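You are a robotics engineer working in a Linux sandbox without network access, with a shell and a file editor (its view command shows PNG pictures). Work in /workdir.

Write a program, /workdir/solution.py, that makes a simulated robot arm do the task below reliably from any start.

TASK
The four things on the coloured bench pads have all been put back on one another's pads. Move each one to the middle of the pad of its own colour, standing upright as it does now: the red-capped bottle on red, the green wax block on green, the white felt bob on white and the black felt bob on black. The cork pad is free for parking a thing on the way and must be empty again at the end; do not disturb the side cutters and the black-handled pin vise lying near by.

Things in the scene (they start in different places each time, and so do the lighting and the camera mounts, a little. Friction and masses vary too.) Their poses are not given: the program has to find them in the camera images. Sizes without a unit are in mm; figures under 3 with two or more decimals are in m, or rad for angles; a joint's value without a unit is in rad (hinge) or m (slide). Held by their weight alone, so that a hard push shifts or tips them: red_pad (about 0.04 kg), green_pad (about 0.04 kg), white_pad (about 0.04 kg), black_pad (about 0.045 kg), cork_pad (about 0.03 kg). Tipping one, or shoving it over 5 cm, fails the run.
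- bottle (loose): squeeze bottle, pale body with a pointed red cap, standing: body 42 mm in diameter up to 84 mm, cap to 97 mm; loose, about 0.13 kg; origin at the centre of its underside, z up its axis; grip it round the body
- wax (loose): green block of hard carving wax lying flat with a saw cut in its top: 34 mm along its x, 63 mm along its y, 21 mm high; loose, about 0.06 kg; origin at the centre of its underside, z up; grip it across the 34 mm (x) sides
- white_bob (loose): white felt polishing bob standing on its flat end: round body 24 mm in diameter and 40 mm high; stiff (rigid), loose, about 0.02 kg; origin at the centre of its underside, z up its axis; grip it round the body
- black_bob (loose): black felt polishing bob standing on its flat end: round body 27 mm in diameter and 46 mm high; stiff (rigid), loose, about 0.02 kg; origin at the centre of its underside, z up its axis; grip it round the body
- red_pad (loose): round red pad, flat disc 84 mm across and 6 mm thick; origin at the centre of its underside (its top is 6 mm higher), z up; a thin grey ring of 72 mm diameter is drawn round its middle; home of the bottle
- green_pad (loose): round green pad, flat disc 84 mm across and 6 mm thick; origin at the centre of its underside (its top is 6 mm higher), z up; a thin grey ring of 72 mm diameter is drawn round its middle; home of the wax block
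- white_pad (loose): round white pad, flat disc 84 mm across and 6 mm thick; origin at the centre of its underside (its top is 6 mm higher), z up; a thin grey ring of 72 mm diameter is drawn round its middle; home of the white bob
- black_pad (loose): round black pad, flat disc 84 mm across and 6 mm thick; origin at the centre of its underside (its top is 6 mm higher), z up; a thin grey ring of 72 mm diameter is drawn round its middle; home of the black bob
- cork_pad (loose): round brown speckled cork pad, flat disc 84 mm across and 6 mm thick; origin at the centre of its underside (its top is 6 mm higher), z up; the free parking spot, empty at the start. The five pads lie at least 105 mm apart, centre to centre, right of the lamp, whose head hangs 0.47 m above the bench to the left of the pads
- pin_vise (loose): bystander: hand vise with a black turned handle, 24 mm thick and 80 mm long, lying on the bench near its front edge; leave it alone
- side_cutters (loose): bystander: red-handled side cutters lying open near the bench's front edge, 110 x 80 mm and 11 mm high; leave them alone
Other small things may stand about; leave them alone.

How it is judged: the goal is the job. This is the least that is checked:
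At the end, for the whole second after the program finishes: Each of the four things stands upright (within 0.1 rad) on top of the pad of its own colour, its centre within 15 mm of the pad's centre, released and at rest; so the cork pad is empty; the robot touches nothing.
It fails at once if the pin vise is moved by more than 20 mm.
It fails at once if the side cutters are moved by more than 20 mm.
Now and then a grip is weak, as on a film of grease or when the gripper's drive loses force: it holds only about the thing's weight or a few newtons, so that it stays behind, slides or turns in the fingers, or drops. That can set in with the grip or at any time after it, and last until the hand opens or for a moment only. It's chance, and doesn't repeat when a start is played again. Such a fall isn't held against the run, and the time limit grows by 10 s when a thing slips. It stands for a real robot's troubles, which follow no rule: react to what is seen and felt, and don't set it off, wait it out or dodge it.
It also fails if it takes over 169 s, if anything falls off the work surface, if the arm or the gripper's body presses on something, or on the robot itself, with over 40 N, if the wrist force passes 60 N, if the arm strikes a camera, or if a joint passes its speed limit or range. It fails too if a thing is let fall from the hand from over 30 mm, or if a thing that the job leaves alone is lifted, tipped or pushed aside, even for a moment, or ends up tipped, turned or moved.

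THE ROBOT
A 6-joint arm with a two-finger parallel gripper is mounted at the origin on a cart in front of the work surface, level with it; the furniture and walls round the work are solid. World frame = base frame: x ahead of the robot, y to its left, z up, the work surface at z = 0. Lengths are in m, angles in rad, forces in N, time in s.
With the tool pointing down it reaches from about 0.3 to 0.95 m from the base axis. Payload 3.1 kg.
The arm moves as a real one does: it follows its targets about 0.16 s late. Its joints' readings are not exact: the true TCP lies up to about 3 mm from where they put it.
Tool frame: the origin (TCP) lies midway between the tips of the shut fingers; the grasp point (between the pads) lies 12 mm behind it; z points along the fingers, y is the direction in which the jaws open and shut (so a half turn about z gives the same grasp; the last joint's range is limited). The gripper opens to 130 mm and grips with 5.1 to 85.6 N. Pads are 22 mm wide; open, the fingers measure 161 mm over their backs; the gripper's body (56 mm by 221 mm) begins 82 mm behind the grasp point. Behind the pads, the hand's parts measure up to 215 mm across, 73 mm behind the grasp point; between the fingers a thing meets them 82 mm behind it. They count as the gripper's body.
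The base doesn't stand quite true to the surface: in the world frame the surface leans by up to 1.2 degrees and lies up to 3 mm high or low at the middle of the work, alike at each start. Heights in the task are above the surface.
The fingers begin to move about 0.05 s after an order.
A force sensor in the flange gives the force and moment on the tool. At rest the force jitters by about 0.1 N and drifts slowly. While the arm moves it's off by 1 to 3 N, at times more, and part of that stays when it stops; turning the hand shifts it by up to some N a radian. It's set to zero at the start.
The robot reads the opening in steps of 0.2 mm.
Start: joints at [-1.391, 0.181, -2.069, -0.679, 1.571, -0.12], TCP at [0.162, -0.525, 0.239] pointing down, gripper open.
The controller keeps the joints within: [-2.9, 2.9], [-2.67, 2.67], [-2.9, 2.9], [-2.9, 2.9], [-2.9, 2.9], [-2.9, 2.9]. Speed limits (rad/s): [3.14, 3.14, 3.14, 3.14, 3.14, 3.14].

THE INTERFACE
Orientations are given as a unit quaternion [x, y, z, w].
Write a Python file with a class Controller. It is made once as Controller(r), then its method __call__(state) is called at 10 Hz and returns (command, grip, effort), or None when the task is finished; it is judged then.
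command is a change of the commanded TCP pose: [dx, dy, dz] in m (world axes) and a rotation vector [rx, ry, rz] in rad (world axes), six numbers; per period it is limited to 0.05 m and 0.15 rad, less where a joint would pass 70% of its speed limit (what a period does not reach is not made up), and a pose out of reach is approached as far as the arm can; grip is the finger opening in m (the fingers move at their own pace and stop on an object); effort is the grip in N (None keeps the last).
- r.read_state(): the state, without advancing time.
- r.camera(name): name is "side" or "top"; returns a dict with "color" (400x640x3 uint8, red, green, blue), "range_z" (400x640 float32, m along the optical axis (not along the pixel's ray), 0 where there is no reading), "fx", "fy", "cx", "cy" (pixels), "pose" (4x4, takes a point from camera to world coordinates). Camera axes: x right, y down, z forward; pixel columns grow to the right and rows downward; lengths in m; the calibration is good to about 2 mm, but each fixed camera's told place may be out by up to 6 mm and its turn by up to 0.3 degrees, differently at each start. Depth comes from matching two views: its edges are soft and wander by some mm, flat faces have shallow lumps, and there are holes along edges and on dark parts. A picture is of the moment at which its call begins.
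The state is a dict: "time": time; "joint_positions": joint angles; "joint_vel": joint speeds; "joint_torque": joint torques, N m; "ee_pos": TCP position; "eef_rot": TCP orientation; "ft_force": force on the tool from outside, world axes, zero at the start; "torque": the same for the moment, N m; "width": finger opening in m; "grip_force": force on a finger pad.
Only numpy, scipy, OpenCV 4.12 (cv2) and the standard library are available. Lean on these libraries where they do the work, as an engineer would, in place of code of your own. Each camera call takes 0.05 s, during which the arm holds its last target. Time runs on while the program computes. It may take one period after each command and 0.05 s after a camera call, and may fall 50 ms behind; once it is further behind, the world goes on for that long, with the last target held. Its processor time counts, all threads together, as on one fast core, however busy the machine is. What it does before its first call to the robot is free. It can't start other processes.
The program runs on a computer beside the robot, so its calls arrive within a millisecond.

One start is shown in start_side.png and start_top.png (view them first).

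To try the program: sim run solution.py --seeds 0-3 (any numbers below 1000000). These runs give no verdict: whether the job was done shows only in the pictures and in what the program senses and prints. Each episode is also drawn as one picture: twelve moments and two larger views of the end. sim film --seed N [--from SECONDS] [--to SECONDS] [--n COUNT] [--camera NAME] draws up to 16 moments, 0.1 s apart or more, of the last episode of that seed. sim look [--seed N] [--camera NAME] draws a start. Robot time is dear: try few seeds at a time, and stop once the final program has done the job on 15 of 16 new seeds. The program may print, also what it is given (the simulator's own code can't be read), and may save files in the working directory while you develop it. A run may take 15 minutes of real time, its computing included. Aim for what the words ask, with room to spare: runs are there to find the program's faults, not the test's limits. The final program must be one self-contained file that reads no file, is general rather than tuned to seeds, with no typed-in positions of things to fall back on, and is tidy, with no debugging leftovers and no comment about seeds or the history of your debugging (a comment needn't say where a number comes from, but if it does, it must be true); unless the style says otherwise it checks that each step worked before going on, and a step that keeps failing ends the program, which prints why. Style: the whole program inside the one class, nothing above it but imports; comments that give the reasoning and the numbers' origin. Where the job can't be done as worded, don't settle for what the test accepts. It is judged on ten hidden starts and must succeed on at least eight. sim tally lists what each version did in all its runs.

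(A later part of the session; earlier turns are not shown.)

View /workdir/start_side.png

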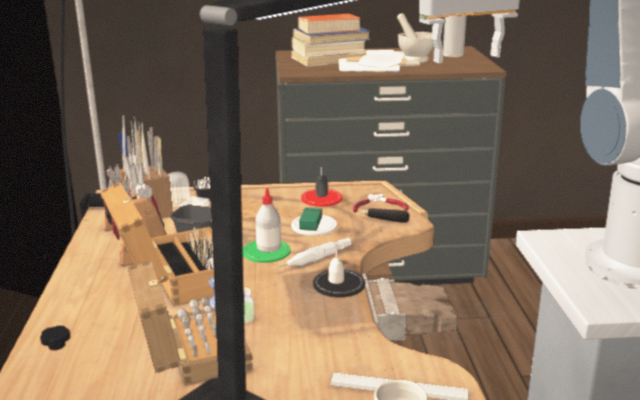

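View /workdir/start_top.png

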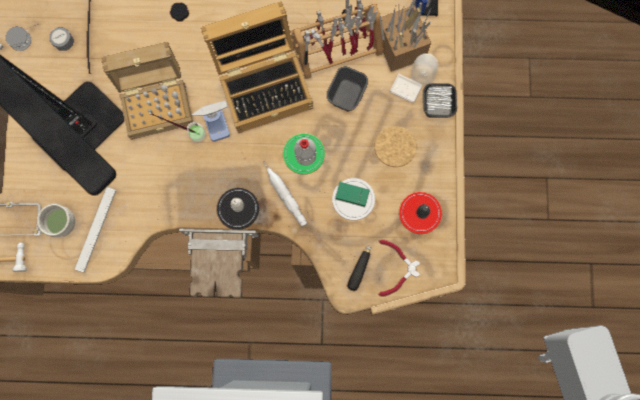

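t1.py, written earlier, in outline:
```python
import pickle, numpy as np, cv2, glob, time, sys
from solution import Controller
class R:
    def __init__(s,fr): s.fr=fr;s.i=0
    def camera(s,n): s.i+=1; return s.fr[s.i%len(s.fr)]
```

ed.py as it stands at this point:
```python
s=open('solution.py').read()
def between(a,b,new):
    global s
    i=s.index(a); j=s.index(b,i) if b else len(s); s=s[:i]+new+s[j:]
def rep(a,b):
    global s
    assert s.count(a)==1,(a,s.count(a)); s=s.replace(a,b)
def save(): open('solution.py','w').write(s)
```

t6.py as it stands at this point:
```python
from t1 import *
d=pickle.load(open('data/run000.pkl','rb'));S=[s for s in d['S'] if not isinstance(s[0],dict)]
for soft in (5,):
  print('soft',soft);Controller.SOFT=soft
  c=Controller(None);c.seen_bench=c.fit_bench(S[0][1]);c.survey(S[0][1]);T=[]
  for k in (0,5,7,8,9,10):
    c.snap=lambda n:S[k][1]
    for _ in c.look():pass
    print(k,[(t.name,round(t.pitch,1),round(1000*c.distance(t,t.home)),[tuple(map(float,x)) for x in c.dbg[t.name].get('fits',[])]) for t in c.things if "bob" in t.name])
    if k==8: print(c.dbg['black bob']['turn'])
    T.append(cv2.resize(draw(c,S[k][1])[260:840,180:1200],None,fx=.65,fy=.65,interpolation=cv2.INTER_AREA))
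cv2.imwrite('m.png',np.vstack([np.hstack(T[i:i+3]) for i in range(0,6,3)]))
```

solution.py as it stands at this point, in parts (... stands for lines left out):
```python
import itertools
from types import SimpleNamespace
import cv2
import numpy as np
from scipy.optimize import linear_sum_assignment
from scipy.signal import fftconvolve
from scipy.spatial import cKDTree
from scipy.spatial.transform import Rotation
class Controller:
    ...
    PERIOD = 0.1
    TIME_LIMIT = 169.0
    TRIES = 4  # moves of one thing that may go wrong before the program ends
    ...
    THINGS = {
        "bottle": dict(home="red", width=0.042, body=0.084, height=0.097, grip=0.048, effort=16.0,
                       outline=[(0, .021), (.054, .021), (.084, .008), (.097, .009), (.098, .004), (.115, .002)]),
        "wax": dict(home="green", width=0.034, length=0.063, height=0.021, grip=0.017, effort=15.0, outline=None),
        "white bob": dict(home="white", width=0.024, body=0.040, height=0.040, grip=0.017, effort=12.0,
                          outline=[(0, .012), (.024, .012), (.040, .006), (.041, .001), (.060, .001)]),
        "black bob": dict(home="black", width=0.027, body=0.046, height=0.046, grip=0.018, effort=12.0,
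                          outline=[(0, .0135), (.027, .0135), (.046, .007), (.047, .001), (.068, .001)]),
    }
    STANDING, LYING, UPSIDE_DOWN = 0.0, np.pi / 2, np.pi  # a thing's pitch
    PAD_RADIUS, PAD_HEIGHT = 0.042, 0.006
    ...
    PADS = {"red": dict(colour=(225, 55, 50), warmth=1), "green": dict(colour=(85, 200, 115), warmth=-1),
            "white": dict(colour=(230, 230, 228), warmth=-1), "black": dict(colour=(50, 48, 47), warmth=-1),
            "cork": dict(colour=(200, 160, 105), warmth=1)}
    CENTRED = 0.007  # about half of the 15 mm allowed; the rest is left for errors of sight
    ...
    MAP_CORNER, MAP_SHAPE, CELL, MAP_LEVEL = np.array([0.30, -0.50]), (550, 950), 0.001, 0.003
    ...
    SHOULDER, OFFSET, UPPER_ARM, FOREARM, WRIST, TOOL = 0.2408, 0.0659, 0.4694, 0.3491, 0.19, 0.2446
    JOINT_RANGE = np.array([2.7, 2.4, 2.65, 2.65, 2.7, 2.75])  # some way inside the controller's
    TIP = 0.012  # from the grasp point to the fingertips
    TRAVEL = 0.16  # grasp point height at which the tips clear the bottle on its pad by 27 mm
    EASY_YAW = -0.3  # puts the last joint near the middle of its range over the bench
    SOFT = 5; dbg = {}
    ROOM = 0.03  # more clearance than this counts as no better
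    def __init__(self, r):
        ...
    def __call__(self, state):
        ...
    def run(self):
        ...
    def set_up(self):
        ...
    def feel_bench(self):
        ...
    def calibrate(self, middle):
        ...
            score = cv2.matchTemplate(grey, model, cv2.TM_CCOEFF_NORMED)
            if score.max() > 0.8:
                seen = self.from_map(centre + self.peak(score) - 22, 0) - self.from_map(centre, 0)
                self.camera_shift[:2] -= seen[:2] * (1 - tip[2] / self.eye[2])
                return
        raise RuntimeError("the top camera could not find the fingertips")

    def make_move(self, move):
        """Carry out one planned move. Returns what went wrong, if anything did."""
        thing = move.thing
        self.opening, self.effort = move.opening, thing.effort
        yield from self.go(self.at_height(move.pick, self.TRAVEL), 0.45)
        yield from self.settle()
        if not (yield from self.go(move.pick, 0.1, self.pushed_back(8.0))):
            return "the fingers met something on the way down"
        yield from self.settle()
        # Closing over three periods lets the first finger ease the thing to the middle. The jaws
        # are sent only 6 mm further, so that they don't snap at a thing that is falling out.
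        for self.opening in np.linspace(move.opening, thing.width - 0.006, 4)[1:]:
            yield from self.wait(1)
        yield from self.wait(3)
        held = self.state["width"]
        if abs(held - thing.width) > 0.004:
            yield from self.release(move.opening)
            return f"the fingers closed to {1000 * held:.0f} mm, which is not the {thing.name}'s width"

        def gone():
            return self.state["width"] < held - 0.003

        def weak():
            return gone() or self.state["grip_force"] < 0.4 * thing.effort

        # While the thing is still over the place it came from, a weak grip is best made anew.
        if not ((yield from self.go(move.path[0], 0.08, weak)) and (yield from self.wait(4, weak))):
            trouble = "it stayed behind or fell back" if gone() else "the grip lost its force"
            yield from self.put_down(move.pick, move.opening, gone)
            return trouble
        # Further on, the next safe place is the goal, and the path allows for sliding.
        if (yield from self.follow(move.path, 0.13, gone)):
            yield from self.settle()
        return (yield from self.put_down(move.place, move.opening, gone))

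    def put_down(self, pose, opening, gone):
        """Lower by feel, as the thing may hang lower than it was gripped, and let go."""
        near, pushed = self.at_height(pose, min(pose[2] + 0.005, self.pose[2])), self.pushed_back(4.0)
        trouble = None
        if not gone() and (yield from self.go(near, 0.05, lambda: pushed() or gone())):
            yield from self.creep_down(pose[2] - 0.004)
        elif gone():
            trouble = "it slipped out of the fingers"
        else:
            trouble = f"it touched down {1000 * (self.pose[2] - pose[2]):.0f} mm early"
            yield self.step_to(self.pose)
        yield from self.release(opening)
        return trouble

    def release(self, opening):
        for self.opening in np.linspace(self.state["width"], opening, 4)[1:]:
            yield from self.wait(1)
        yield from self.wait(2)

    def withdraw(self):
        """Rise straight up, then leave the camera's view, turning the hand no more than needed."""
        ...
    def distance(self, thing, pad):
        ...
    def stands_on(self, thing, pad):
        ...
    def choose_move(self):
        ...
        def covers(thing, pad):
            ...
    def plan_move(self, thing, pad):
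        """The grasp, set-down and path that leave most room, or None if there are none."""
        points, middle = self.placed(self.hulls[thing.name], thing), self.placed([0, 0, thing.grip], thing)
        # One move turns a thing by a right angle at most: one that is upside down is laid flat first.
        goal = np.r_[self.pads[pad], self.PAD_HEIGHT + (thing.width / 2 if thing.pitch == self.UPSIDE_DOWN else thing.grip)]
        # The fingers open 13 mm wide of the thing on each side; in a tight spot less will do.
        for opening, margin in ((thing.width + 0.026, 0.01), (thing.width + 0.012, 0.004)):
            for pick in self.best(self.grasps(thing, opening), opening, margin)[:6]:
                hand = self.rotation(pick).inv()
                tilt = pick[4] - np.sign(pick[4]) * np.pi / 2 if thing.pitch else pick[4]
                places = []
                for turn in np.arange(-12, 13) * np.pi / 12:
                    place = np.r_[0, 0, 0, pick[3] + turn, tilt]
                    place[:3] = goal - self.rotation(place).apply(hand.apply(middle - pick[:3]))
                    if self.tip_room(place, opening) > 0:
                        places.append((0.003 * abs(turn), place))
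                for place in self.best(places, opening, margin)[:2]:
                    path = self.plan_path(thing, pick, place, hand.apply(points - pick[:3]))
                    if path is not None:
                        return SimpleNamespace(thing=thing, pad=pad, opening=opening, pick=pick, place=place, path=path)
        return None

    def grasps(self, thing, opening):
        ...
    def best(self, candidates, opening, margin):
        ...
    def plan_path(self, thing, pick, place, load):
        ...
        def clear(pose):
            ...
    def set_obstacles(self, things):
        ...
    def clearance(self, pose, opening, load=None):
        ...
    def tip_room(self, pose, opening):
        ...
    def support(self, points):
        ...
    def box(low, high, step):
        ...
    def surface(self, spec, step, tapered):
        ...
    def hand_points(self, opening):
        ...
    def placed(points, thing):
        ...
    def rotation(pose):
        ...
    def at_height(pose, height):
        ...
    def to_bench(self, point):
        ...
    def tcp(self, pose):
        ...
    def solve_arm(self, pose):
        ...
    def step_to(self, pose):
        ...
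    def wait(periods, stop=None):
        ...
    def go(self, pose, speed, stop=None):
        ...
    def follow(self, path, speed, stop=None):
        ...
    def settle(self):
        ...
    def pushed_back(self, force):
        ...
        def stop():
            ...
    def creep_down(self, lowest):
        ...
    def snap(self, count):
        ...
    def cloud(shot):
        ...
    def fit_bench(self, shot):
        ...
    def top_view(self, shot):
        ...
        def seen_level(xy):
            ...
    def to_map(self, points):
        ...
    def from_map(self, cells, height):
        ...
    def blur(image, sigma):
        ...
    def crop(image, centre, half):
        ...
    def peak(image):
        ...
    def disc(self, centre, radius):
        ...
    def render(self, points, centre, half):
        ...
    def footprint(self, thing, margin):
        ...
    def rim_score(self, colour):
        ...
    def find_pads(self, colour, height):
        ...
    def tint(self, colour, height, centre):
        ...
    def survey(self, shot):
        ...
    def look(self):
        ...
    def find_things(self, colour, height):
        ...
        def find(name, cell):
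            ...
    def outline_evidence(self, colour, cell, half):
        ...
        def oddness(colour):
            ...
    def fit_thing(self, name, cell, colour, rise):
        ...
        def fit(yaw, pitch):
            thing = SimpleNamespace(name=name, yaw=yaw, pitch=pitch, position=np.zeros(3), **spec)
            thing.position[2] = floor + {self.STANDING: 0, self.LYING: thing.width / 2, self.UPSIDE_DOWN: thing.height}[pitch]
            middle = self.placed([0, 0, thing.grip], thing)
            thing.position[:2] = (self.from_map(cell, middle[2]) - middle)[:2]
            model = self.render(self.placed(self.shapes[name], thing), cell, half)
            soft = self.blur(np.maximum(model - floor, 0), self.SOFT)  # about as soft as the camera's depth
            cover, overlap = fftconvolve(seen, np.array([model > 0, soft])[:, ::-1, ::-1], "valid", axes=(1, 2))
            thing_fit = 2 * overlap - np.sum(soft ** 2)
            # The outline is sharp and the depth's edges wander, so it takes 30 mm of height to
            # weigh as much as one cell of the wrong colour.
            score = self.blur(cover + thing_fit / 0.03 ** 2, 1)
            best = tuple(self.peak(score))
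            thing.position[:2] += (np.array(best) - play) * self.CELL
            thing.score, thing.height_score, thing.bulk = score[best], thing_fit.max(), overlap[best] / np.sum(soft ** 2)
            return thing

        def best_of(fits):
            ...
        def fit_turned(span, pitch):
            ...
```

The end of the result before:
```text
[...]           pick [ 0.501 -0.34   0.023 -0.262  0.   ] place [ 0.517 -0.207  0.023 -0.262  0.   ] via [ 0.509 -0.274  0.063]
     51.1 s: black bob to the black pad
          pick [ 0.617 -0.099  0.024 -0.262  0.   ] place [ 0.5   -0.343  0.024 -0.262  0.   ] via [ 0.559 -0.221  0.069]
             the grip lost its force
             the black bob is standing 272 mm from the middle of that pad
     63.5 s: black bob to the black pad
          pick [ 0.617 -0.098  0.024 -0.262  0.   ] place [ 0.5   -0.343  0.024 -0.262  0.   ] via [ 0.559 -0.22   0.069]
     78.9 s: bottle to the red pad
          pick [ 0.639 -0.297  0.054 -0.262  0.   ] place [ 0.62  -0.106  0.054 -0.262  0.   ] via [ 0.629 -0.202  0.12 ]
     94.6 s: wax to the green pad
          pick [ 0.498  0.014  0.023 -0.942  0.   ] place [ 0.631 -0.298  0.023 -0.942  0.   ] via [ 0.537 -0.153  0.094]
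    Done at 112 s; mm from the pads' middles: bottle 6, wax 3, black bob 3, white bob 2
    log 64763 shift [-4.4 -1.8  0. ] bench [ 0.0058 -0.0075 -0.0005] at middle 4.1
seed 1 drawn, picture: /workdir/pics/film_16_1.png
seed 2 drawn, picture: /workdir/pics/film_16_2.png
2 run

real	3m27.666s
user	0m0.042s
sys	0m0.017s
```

```bash
cd /workdir; cat > gf.py <<'E'
import pickle,numpy as np,sys
np.set_printoptions(precision=1,suppress=True,linewidth=250)
for n in sys.argv[1:]:
  d=pickle.load(open('data/run%s.pkl'%n,'rb'));L=d['L'];ts=[m[0] for m in d['M']]+[1e9]
  for (t0,m,_,_),t1 in zip(d['M'],ts[1:]):
    seg=[l for l in L if t0<=l[0]['time']<t1 and l[3]<m.thing.width and l[3]>0]
    if not seg: continue
    g=np.array([l[0]['grip_force'] for l in seg]);w=np.array([l[0]['width'] for l in seg])*1000;fz=np.array([l[0]['ft_force'][2] for l in seg])
    e=seg[-1];s0=seg[0]
    print(n,'%.1f'%s0[0]['time'],m.thing.name,'n',len(seg),'g',g[:14],'min later %.1f'%g[4:].min(),'w',w[3:].min().round(1),w[3:].max().round(1),'| end dz %.1f'%(1000*(e[1][2]-m.place[2])),'fz',fz[-5:],'err@pick',(1000*(seg[2][0]['ee_pos']-seg[2][2])),'err@place',1000*(e[0]['ee_pos']-e[2]))
E
python3 gf.py 64771 64763 64780
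```

View /workdir/pics/film_17_3.png

View /workdir/pics/film_16_2.png

```text
64771 15.5 wax n 17 g [ 0.  15.7 15.  15.  15.  15.   4.7  4.4  4.4  4.4  4.4 15.  15.  15. ] min later 4.4 w 34.1 34.3 | end dz 5.1 fz [-0.3 -0.3  0.5  1.8  4.3] err@pick [-0.1 -0.  -0.2] err@place [ 0.6 -0.4  0. ]
64771 25.4 wax n 61 g [ 0.  15.8 15.  15.  15.  15.  15.  15.  15.  15.  15.  15.  15.  15. ] min later 15.0 w 34.1 34.1 | end dz 0.2 fz [-0.6 -0.5 -0.2 -0.7  2.2] err@pick [ 0.3  0.5 -0.2] err@place [ 0.1 -0.  -0. ]
64771 40.6 white bob n 75 g [ 0.   9.7 12.  12.  12.  12.  12.  12.  12.  12.  12.  12.  12.  12. ] min later 12.0 w 23.5 23.5 | end dz -0.1 fz [0.5 0.6 0.4 1.9 7.8] err@pick [ 0.   0.8 -0.3] err@place [ 0.6 -0.4  0. ]
64771 56.9 black bob n 64 g [ 0.   0.1 12.  12.  12.  12.  12.  12.  12.  12.  12.  12.  12.  12. ] min later 12.0 w 25.8 25.8 | end dz 0.2 fz [-0.   0.2  0.2 -0.1  4.6] err@pick [-0.2  0.5 -0.2] err@place [ 0.1 -0.4  0. ]
64771 72.0 bottle n 89 g [ 0.   4.2 16.  16.  16.  16.  16.  16.  16.  16.  16.  16.  16.  16. ] min later 16.0 w 41.7 41.7 | end dz -0.3 fz [-0.3 -0.7 -0.5 -0.4  5.6] err@pick [ 0.3  0.7 -0.1] err@place [ 0.6 -0.1  0. ]
64771 89.7 wax n 22 g [ 0.  15.5 15.   9.2  5.8  5.7  5.7  5.7  5.7  5.7  5.7  5.7  5.7  5.7] min later 5.7 w 34.1 34.3 | end dz -4.0 fz [1.  1.4 0.9 1.2 0.9] err@pick [ 0.2  0.7 -0.2] err@place [ 0.  -0.2  1. ]
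64771 100.7 wax n 52 g [ 0.  15.6 15.  15.  15.  15.  15.  15.  15.  15.  15.  15.  15.  15. ] min later 15.0 w 34.1 34.1 | end dz -0.9 fz [-0.3 -0.3 -0.3  0.1  8.2] err@pick [ 0.3  0.9 -0.2] err@place [ 0.8 -0.2  0. ]
64763 15.3 wax n 22 g [ 0.  16.3 14.9 11.2  1.8  1.8  1.8  1.8  1.8  1.8  1.8  1.8  1.8  1.8] min later 1.8 w 34.1 34.3 | end dz -4.0 fz [0.3 0.1 0.1 0.4 0.2] err@pick [-0.1 -0.1 -0.2] err@place [ 0.  -0.3  0.9]
64763 26.1 wax n 72 g [ 0.  14.9 15.  15.  15.  15.  15.  15.  15.  15.  15.  15.  15.  15. ] min later 15.0 w 34.1 34.1 | end dz -0.4 fz [-0.5 -0.7 -0.3 -0.5  8. ] err@pick [ 0.3  0.8 -0.2] err@place [0.5 0.  0. ]
64763 42.0 white bob n 59 g [ 0.   9.6 12.  12.  12.  12.  12.  12.  12.  12.  12.  12.  12.  12. ] min later 12.0 w 23.5 23.5 | end dz -0.5 fz [ 0.2 -0.   0.  -0.2  5.5] err@pick [ 0.4  0.6 -0.2] err@place [ 0.3 -0.2  0. ]
64763 56.8 black bob n 32 g [ 0.   0.  12.  12.  12.  12.  12.  12.   3.7  3.6  3.6  3.6  3.6  3.6] min later 3.6 w 25.8 26.4 | end dz -4.0 fz [0.3 0.4 0.4 0.7 0.5] err@pick [-0.   0.7 -0.2] err@place [-0.3 -0.   0.4]
64763 69.2 black bob n 68 g [ 0.   0.1 12.  12.  12.  12.  12.  12.  12.  12.  12.  12.  12.  12. ] min later 12.0 w 25.8 25.8 | end dz 0.2 fz [-0.   0.1  0.   0.1  7.1] err@pick [-0.   0.8 -0.2] err@place [-0.1 -0.2  0. ]
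64763 84.1 bottle n 72 g [ 0.   4.2 16.  16.  16.  16.  16.  16.  16.  16.  16.  16.  16.  16. ] min later 16.0 w 41.7 41.7 | end dz -0.3 fz [-0.5 -0.4 -1.2 -1.2  3.1] err@pick [ 0.3  0.8 -0.2] err@place [ 0.2 -0.1  0. ]
64763 100.7 wax n 84 g [ 0.  15.1 15.  15.  15.  15.  15.  15.  15.  15.  15.  15.  15.  15. ] min later 15.0 w 34.1 34.1 | end dz -0.2 fz [-0.7 -0.3 -0.2 -0.5  4.6] err@pick [-0.2  0.6 -0.2] err@place [ 0.3 -0.4  0. ]
64780 16.1 bottle n 85 g [ 0.   3.9 16.  16.  16.  16.  16.  16.  16.  16.  16.  16.  16.  16. ] min later 16.0 w 41.7 41.7 | end dz -0.4 fz [-2.  -2.  -1.9 -2.   1.4] err@pick [-0.1  0.1 -0.1] err@place [ 0.  -0.2  0. ]
64780 33.8 bottle n 79 g [ 0.   3.7 16.  16.  16.  16.  16.  16.  16.  16.  16.  16.  16.  16. ] min later 16.0 w 41.7 41.7 | end dz -1.1 fz [-0.6 -0.4 -0.9 -0.7  5.5] err@pick [-0.4  0.8 -0.1] err@place [0.3 0.  0. ]
64780 50.6 wax n 71 g [ 0.  14.9 14.8 14.8 14.8 14.8 14.8 14.8 14.8 14.8 14.8 14.8 14.8 14.8] min later 14.8 w 34.5 34.5 | end dz 0.9 fz [-0.7 -0.9 -0.5 -0.7  3. ] err@pick [ 0.1  0.4 -0.2] err@place [-0.  0. -0.]
64780 66.8 bottle n 67 g [ 0.   3.9 16.  16.  16.  16.  16.  16.  16.  16.  16.  16.  16.  16. ] min later 16.0 w 41.7 41.7 | end dz -0.9 fz [-1.1 -1.5 -1.5 -1.2  5.2] err@pick [-0.   0.5 -0.2] err@place [ 0.5 -0.5  0. ]
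64780 81.5 black bob n 73 g [ 0.   0.1 12.  12.  12.  12.  12.  12.  12.  12.  12.  12.  12.  12. ] min later 12.0 w 25.8 25.8 | end dz 0.9 fz [-0.4 -0.1  0.   0.4  2.7] err@pick [ 0.2  0.3 -0.2] err@place [ 0.   0.2 -0. ]
64780 97.7 white bob n 58 g [ 0.   9.6 12.  12.  12.  12.  12.  12.  12.  12.  12.  12.  12.  12. ] min later 12.0 w 23.5 23.5 | end dz -0.6 fz [-0.   0.  -0.4 -0.1  3.8] err@pick [ 0.3  0.9 -0.3] err@place [ 0.3 -0.3  0. ]
64780 112.2 black bob n 64 g [ 0.   0.1 12.  12.  12.  12.  12.  12.  12.  12.  12.  12.  12.  12. ] min later 12.0 w 25.8 25.8 | end dz -1.3 fz [-0.1  0.1  0.2  0.   7.4] err@pick [-0.   0.7 -0.3] err@place [ 0.1 -0.2  0. ]
```

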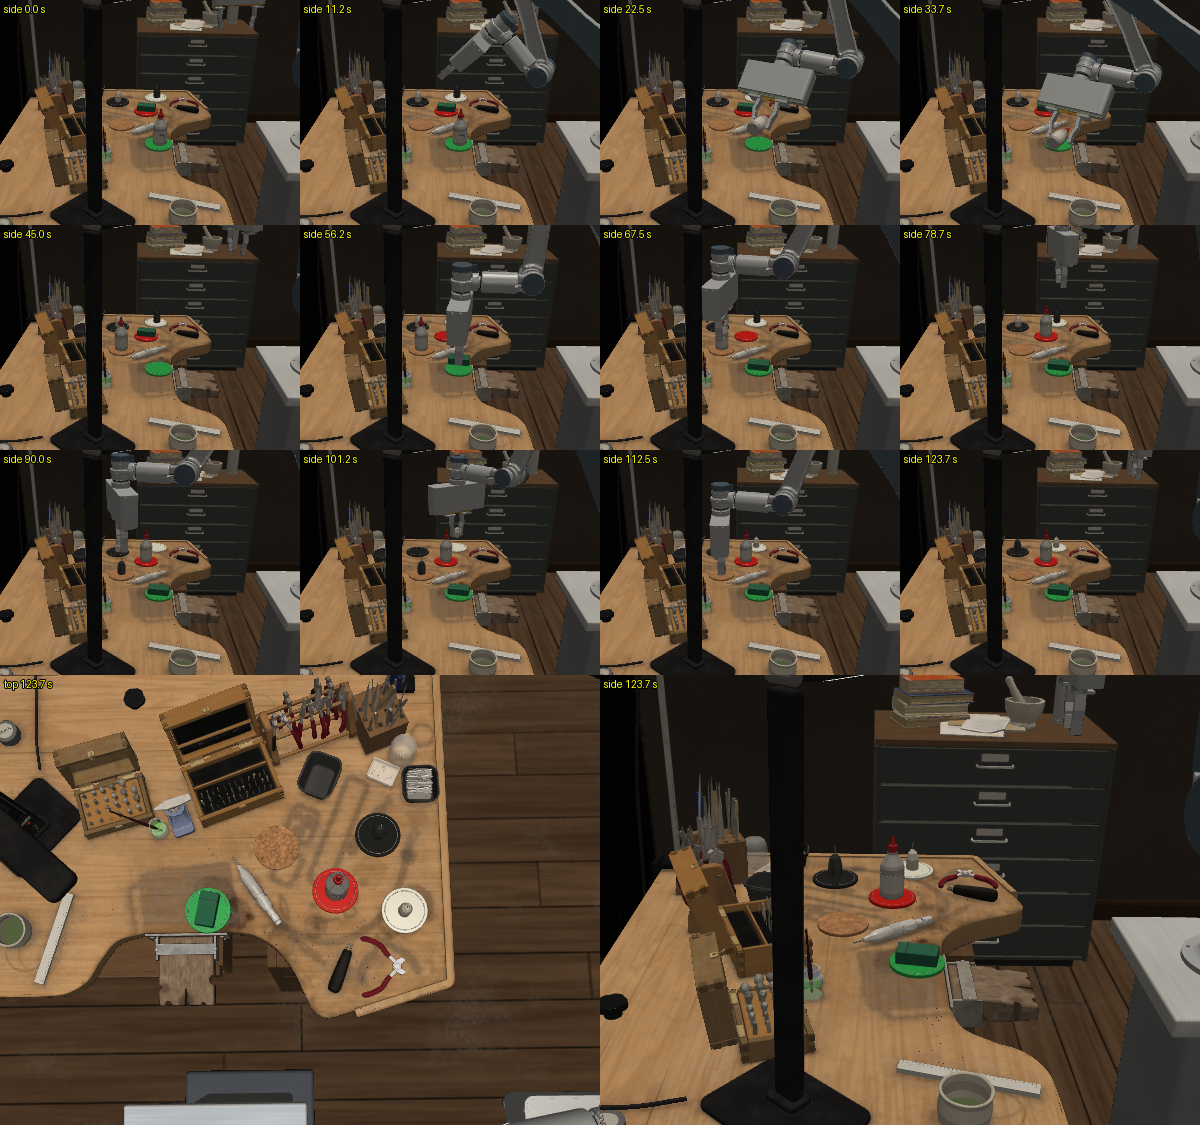

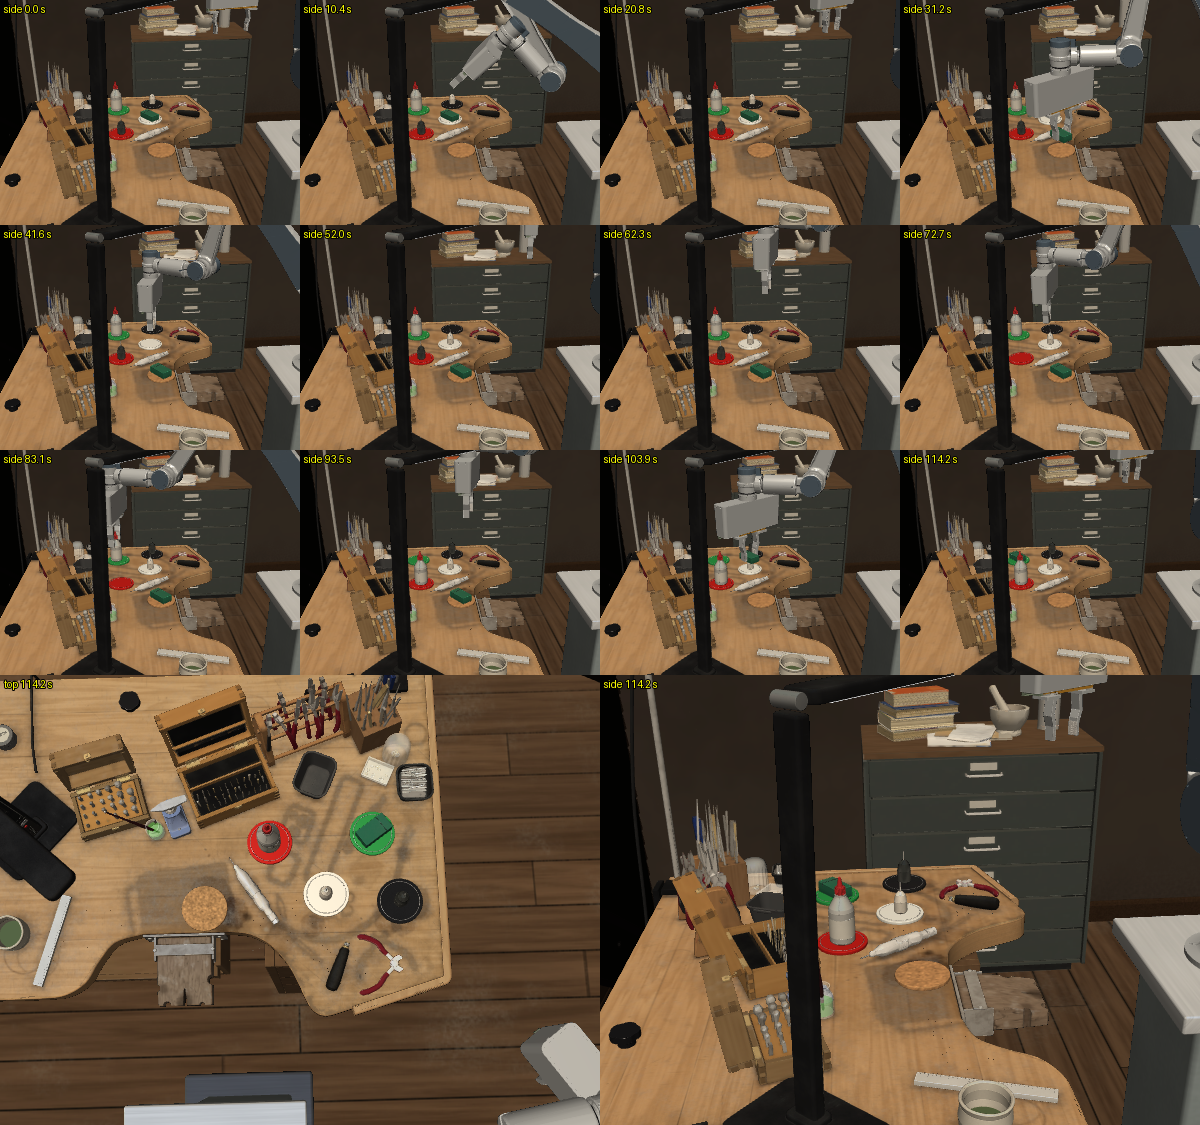

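```bash
cd /workdir; cat > t7.py <<'E'
from t1 import *
def load(n):
    d=pickle.load(open('data/run%s.pkl'%n,'rb'));S=[dict(s[1],color=s[1]['color'].astype(np.float32)) for s in d['S']]
    c=Controller(None);c.camera_shift=d['shift'];c.seen_bench=d['seen'];c.survey(S[0]);return d,S,c
def relook(c,s):
    c.snap=lambda n:s
    for _ in c.look():pass
def tile(c,s,t,z=1.3):
    cell=(c.to_map(c.placed([0,0,t.grip],t))*2).astype(int);im=np.ascontiguousarray(draw(c,s))
    return cv2.resize(c.crop(im,cell,120),None,fx=z,fy=z)
if __name__=='__main__':
  T=[];U=[]
  for n in sys.argv[1:]:
    d,S,c=load(n);relook(c,S[-1]);T.append(np.hstack([tile(c,S[-1],t,1.9) for t in c.things]))
    print([(t.name,(1000*(t.position[:2]-c.pads[t.home])).round(1)) for t in c.things])
    for st,cam in d['side']:
        if abs(st['ee_pos'][2])<.035:continue
        q=np.linalg.inv(cam['pose'])@np.r_[st['ee_pos'],1];u=(q[0]/q[2]*cam['fx']+cam['cx'],q[1]/q[2]*cam['fy']+cam['cy'])
        U.append(cv2.resize(cv2.getRectSubPix(cam['color'],(57,57),u),(229,229),interpolation=cv2.INTER_CUBIC)[...,::-1])
  U=(U+[U[0]*0]*16)[:16];T+=[np.hstack(U[:8]),np.hstack(U[8:])]
  cv2.imwrite('m.png',np.vstack(T))
E
python3 t7.py 64763 64771 64780
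```

View /workdir/m.png

```text
[('bottle', array([-4.4,  4. ])), ('wax', array([ 1.2, -2.7])), ('black bob', array([2.9, 1. ])), ('white bob', array([-2.1,  0.8]))]
[('bottle', array([ 0.7, -0.2])), ('wax', array([1., 0.])), ('black bob', array([-1.5,  0.4])), ('white bob', array([-0.3,  2. ]))]
[('bottle', array([ 1.7, -0.2])), ('wax', array([-0.3, -0.4])), ('black bob', array([1.2, 0.4])), ('white bob', array([-2.3,  2. ]))]
```

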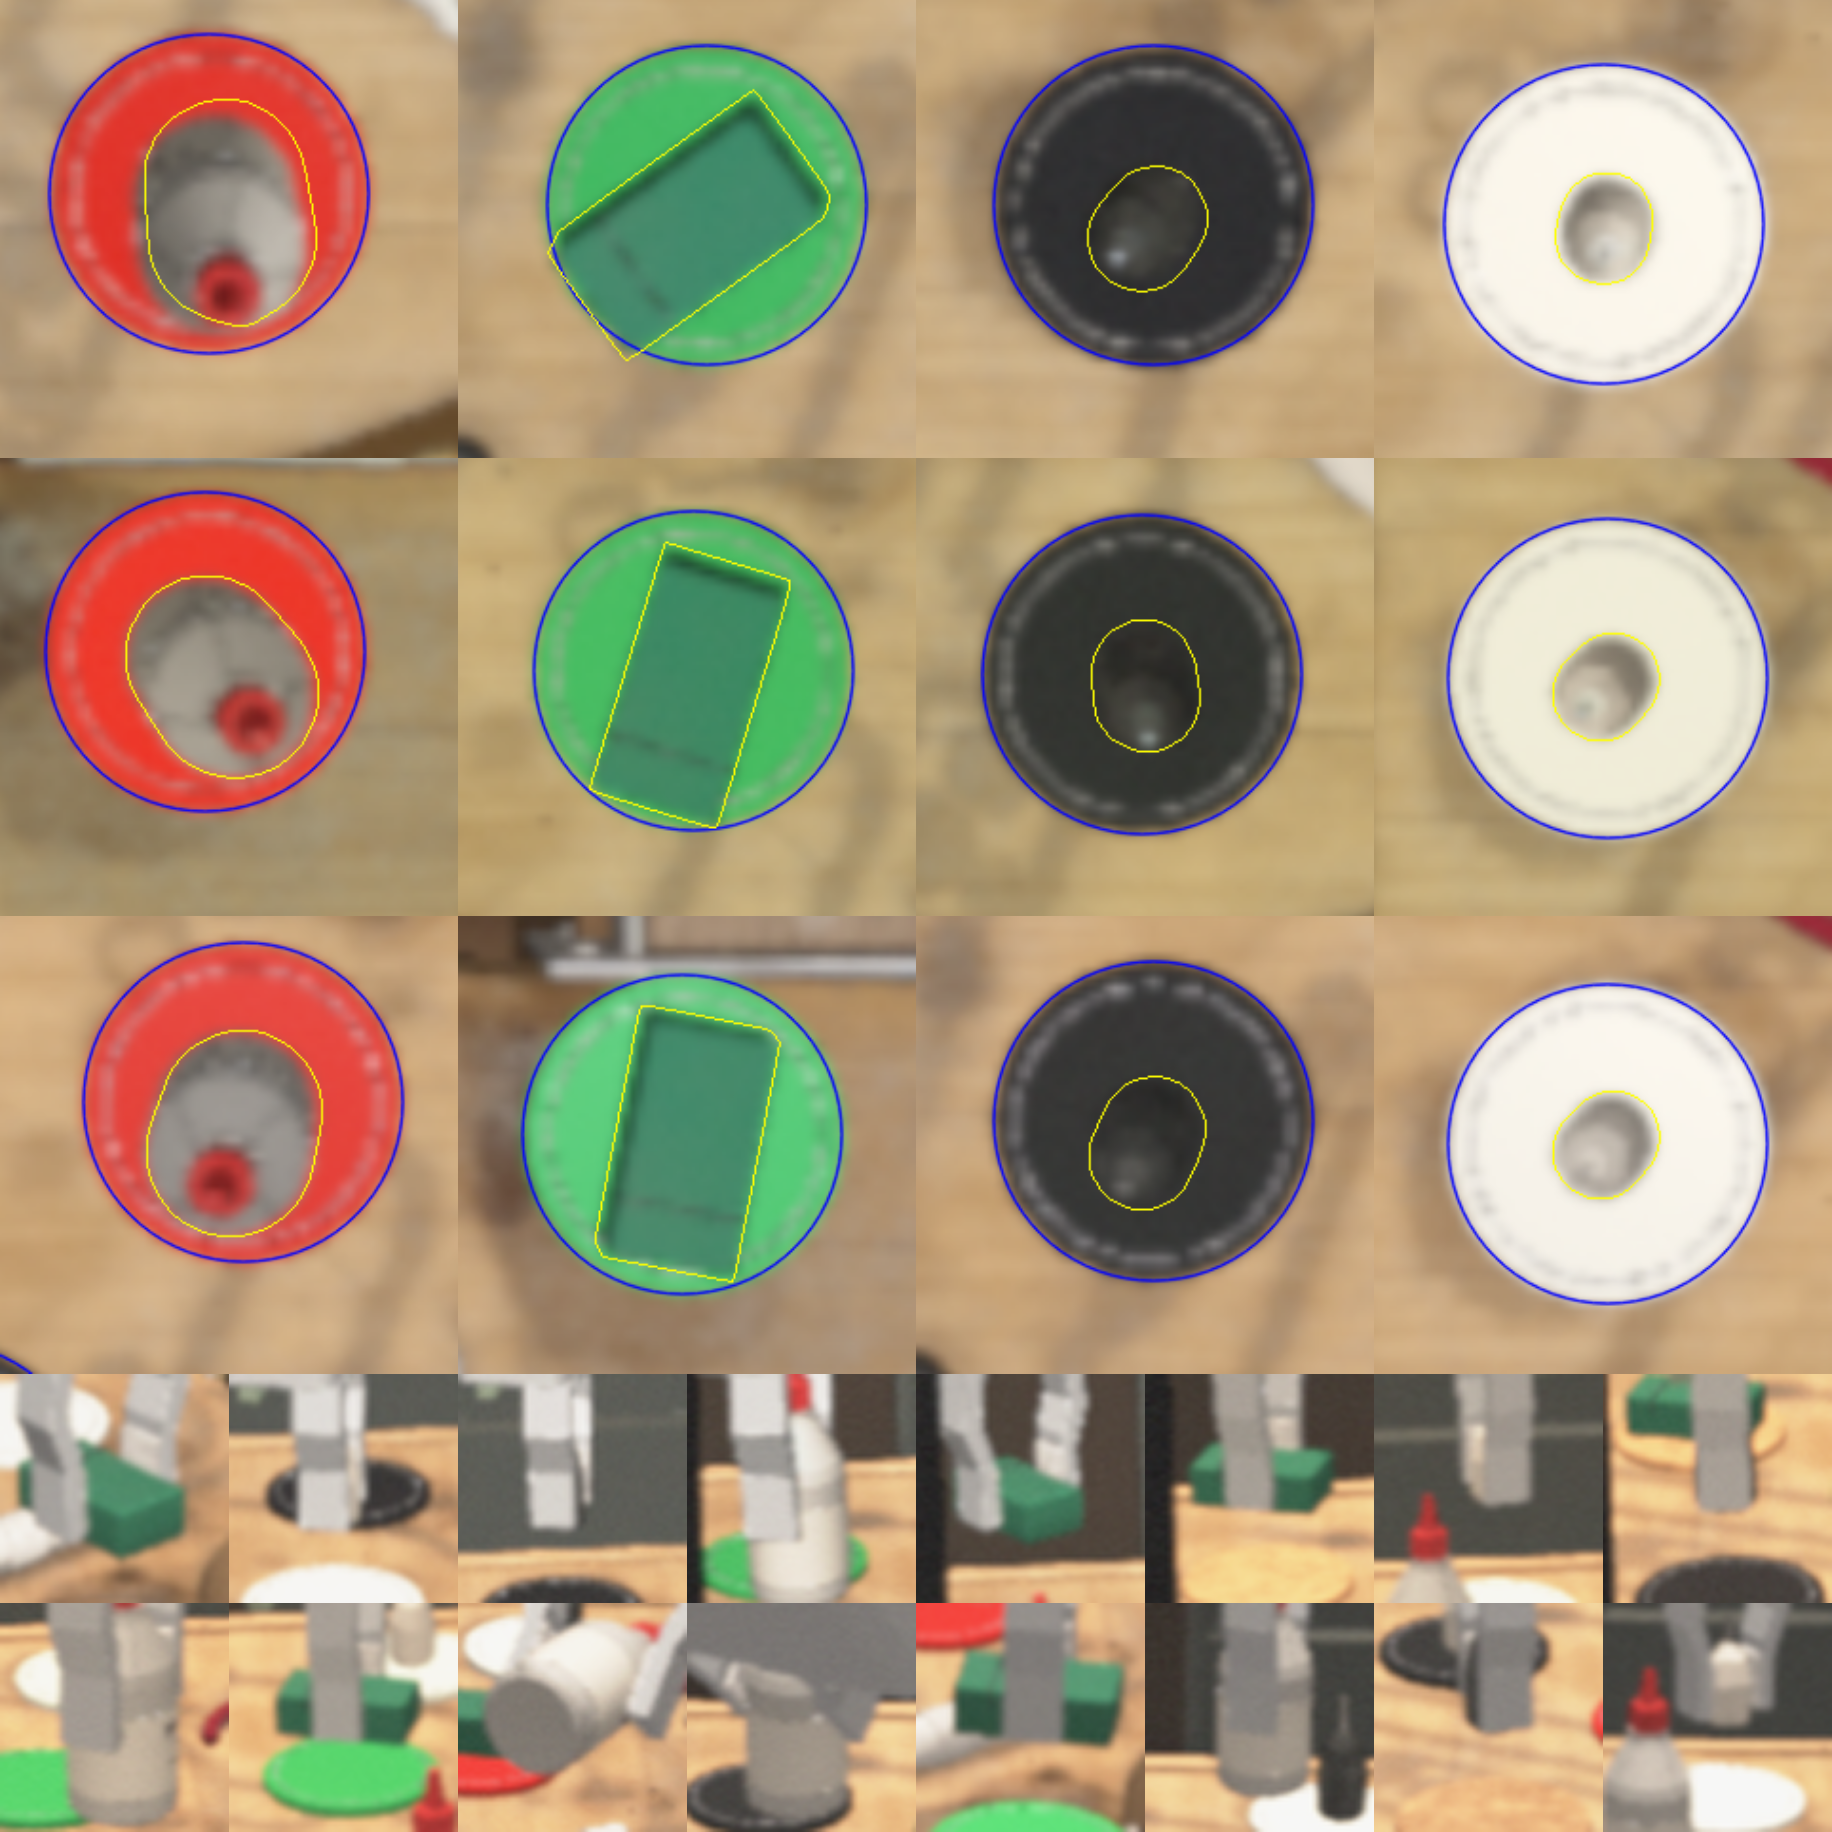

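```bash
cd /workdir; cat > ed5.py <<'E'
from ed import *
between('    def make_move(','    def put_down(','''    def make_move(self, move):
        """Carry out one planned move. Returns what went wrong, if anything did."""
        thing = move.thing
        self.opening, self.effort = move.opening, thing.effort
        yield from self.go(self.at_height(move.pick, self.TRAVEL), 0.45)
        yield from self.wait(2)

        def gone():
            return self.state["width"] < thing.width - 0.004

        def weak():
            return gone() or self.state["grip_force"] < 0.6 * thing.effort

        for _ in range(self.TRIES):
            if not (yield from self.go(move.pick, 0.1, self.pushed_back(8.0))):
                return "the fingers met something on the way down"
            yield from self.settle()
            # Closing over three periods lets the first finger ease the thing to the middle. The jaws
            # are sent only 6 mm further, so that they don't snap at a thing that is falling out.
            for self.opening in np.linspace(move.opening, thing.width - 0.006, 4)[1:]:
                yield from self.wait(1)
            yield from self.wait(3)
            held = self.state["width"]
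            if abs(held - thing.width) > 0.004:
                yield from self.release(move.opening)
                return f"the fingers closed to {1000 * held:.0f} mm, which is not the {thing.name}'s width"
            # The wait is for the arm, which lags, to finish the lift.
            if (yield from self.go(move.path[0], 0.08, weak)) and (yield from self.wait(3, weak)):
                break
            # Still over the place it came from: put it back. If it went back smoothly it is where
            # it was and can be gripped anew; otherwise it has to be looked for.
            print("         the grip gave way on lifting")
            trouble = yield from self.put_down(move.pick, move.opening, gone)
            if trouble:
                return trouble
        else:
            return "the grip kept giving way"
        # From here on the nearest safe place is the goal, and the path allows for sliding.
        if (yield from self.follow(move.path, 0.13, gone)):
            yield from self.wait(3, gone)
        return (yield from self.put_down(move.place, move.opening, gone))

''')
between('    def put_down(','    def release(','''    def put_down(self, pose, opening, gone):
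        """Lower by feel, as the thing may hang lower than it was gripped, and let go.
        Returns what went wrong, if anything did."""
        near, pushed = self.at_height(pose, min(pose[2] + 0.004, self.pose[2])), self.pushed_back(4.0)
        if not gone() and (yield from self.go(near, 0.05, lambda: pushed() or gone())):
            yield from self.creep_down(pose[2] - 0.003)
        trouble = None
        if gone():
            trouble = "it slipped out of the fingers"
        elif self.pose[2] > pose[2] + 0.006:
            trouble = f"it touched down {1000 * (self.pose[2] - pose[2]):.0f} mm early"
        yield self.step_to(self.pose)
        yield from self.release(opening)
        return trouble

''')
rep('''                    if self.tip_room(place, opening) > 0:
                        places.append((0.003 * abs(turn), place))
''','''                    rise = max(0, 0.003 - self.tip_room(place, opening))
                    place[2] += rise
                    places.append((rise + 0.003 * abs(turn), place))
''')
rep('''            # The outline is sharp and the depth's edges wander, so it takes 30 mm of height to
            # weigh as much as one cell of the wrong colour.
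            score = self.blur(cover + thing_fit / 0.03 ** 2, 1)''','''            # The outline is sharp and the depth's edges wander, so heights get little weight: being
            # out by most of the thing's own height counts like one cell of the wrong colour.
            score = self.blur(cover + height_fit / max(0.8 * thing.height, 0.03) ** 2, 1)''')
import ed; ed.s=ed.s.replace('thing_fit','height_fit')
save()
E
python3 ed5.py; python3 t7.py 64763 64771 64780; python3 t6.py
cat > drop.txt <<'E'
Logged=Controller
class Controller(Logged):
    dropped=()
    def make_move(s,m):
        s.cur=m.thing.name
        return (yield from Logged.make_move(s,m))
    def follow(s,path,speed,stop=None):
        g=Logged.follow(s,path,speed,stop)
        if speed==.13 and s.cur not in s.dropped and s.cur in DROP:
            s.dropped+=(s.cur,); frac=np.random.default_rng(int(time.time())).uniform(.2,.8); L=np.linalg.norm(path[-1,:2]-path[0,:2]); n=None
            for c in g:
                yield c
                if n is None and np.linalg.norm(s.pose[:2]-path[0,:2])>frac*L:
                    keep=s.opening; s.opening+=.012; n=0; print('   DROP at %.1f'%s.state['time'],s.pose.round(3))
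                elif n is not None:
                    n+=1
                    if n==3: s.opening=keep; break
            yield from s.wait(3)
            return False
        return (yield from g)
E
(cat solution.py wrap.txt drop.txt; echo "DROP=['white bob','black bob','bottle','wax']") > devdrop.py
(cat solution.py wrap.txt lay.txt; echo "LAY=[('white bob',(.60,-.205)),('black bob','here')]") > devlay.py
sim run devdrop.py --seeds 4 > o1.txt & sim run devlay.py --seeds 5; wait; cat o1.txt
```

```text
[('bottle', array([-2.4,  2. ])), ('wax', array([ 1.2, -2.7])), ('black bob', array([2.9, 1. ])), ('white bob', array([-2.1,  0.8]))]
[('bottle', array([ 0.7, -1.2])), ('wax', array([1., 0.])), ('black bob', array([-1.5,  0.4])), ('white bob', array([-0.3,  2. ]))]
[('bottle', array([ 1.7, -1.2])), ('wax', array([-0.3, -0.4])), ('black bob', array([1.2, 0.4])), ('white bob', array([-1.3,  2. ]))]
soft 5
0 [('black bob', 0.0, 210, [(1085.0, 6611.0, 0.93), (994.0, 5805.0, 0.73), (566.0, 5353.0, 1.02)]), ('white bob', 0.0, 215, [(833.0, 4102.0, 1.02), (806.0, 3923.0, 0.83), (434.0, 3623.0, 1.12)])]
5 [('black bob', 0.0, 210, [(1092.0, 6689.0, 0.94), (1009.0, 5902.0, 0.74), (563.0, 5368.0, 1.02)]), ('white bob', 0.0, 2, [(799.0, 3439.0, 0.92), (748.0, 3078.0, 0.75), (479.0, 3098.0, 1.02)])]
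7 [('black bob', 0.0, 2, [(994.0, 7538.0, 1.02), (970.0, 7165.0, 0.82), (902.0, 6290.0, 1.1)]), ('white bob', 0.0, 1, [(802.0, 3450.0, 0.92), (745.0, 3069.0, 0.74), (463.0, 3038.0, 1.02)])]
8 [('black bob', 1.6, 13, [(625.0, 4133.0, 0.76), (580.0, 3379.0, 0.64), (591.0, 5542.0, 1.01)]), ('white bob', 0.0, 2, [(882.0, 4344.0, 1.03), (843.0, 4236.0, 0.82), (556.0, 3874.0, 1.16)])]
[252, 374, 477, 499, 456, 361, 257, 223, 249, 295, 401, 538, 574, 454, 349, 236, 176, 184]
9 [('black bob', 3.1, 3, [(755.0, 9648.0, 1.15), (779.0, 9950.0, 0.94), (369.0, 8095.0, 1.21)]), ('white bob', 0.0, 2, [(845.0, 3895.0, 0.98), (802.0, 3642.0, 0.79), (509.0, 3421.0, 1.08)])]
10 [('black bob', 3.1, 3, [(738.0, 9295.0, 1.13), (748.0, 9468.0, 0.92), (337.0, 7585.0, 1.14)]), ('white bob', 0.0, 1, [(824.0, 3560.0, 0.95), (776.0, 3221.0, 0.77), (483.0, 3169.0, 1.04)])]
seed 5: stopped at 13.21 s: the arm or the gripper's body pressed on something with over 40 N (arm upper on post_lamp_c3) (13.21 s, 1.89 s of it while the program computed)
  peaks (forces smoothed over 0.04 s; joint_speed as a share of its limit): {'wrist_N': 7.22, 'joint_speed': 0.47}
  printed:
          pick [ 0.611 -0.119  0.025 -1.047  0.785] place [ 0.602 -0.204  0.021  0.524 -0.785] via [ 0.607 -0.162  0.1  ]
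seed 5 drawn, picture: /workdir/pics/film_19_5.png
1 run
seed 4: ran (108.35 s, 5.8 s of it while the program computed)
  peaks (forces smoothed over 0.04 s; joint_speed as a share of its limit): {'wrist_N': 13.54, 'joint_speed': 0.48}
  printed:
      9.4 s: wax to the cork pad
          pick [ 0.622 -0.11   0.023  0.454  0.   ] place [ 0.499 -0.338  0.023  0.454  0.   ] via [ 0.481 -0.181  0.094]
       DROP at 17.6 [ 0.548 -0.127  0.094  0.454  0.   ]
             it slipped out of the fingers
             the wax is standing 205 mm from the middle of that pad
     21.2 s: bottle to the red pad
          pick [ 0.625 -0.294  0.054 -0.262  0.   ] place [ 0.635 -0.107  0.054  0.     0.   ] via [ 0.63  -0.201  0.12 ]
       DROP at 28.1 [ 0.628 -0.232  0.12  -0.175  0.   ]
             it slipped out of the fingers
             the bottle is standing 128 mm from the middle of that pad
     31.8 s: wax to the green pad
          pick [ 0.52  -0.134  0.017  0.105  0.   ] place [ 0.629 -0.297  0.023 -1.466  0.   ] via [ 0.575 -0.216  0.164]
     49.4 s: bottle to the red pad
          pick [ 0.619 -0.233  0.048 -1.309  0.   ] place [ 0.635 -0.107  0.054 -2.356  0.   ] via [ 0.627 -0.17   0.14 ]
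             the grip gave way on lifting
     68.2 s: black bob to the cork pad
          pick [ 0.533 -0.21   0.024 -0.262  0.   ] place [ 0.499 -0.338  0.024 -0.262  0.   ] via [ 0.516 -0.274  0.069]
       DROP at 75.5 [ 0.514 -0.28   0.069 -0.262  0.   ]
             it slipped out of the fingers
             the black bob is standing 59 mm from the middle of that pad
     79.0 s: white bob to the white pad
          pick [ 0.516  0.017  0.023 -0.262  0.   ] place [ 0.528 -0.21   0.023 -1.309  0.   ] via [ 0.552 -0.095  0.083]
       DROP at 86.4 [ 0.538 -0.028  0.083 -0.474  0.   ]
             it slipped out of the fingers
             the white bob is toppled 191 mm from the middle of that pad
     90.2 s: black bob to the black pad
          pick [ 0.514 -0.28   0.018 -1.571  0.   ] place [ 0.511  0.02   0.024 -0.785  0.   ] via [ 0.543 -0.13   0.089]
    Stopped at 106 s: no room for the hand to move any of: white bob
    log 81524 shift [ 4.4 -4.4  0. ] bench [-0.0012 -0.0075  0.0035] at middle 4.1
seed 4 drawn, picture: /workdir/pics/film_18_4.png
1 run
```

View /workdir/pics/film_19_5.png

View /workdir/pics/film_18_4.png

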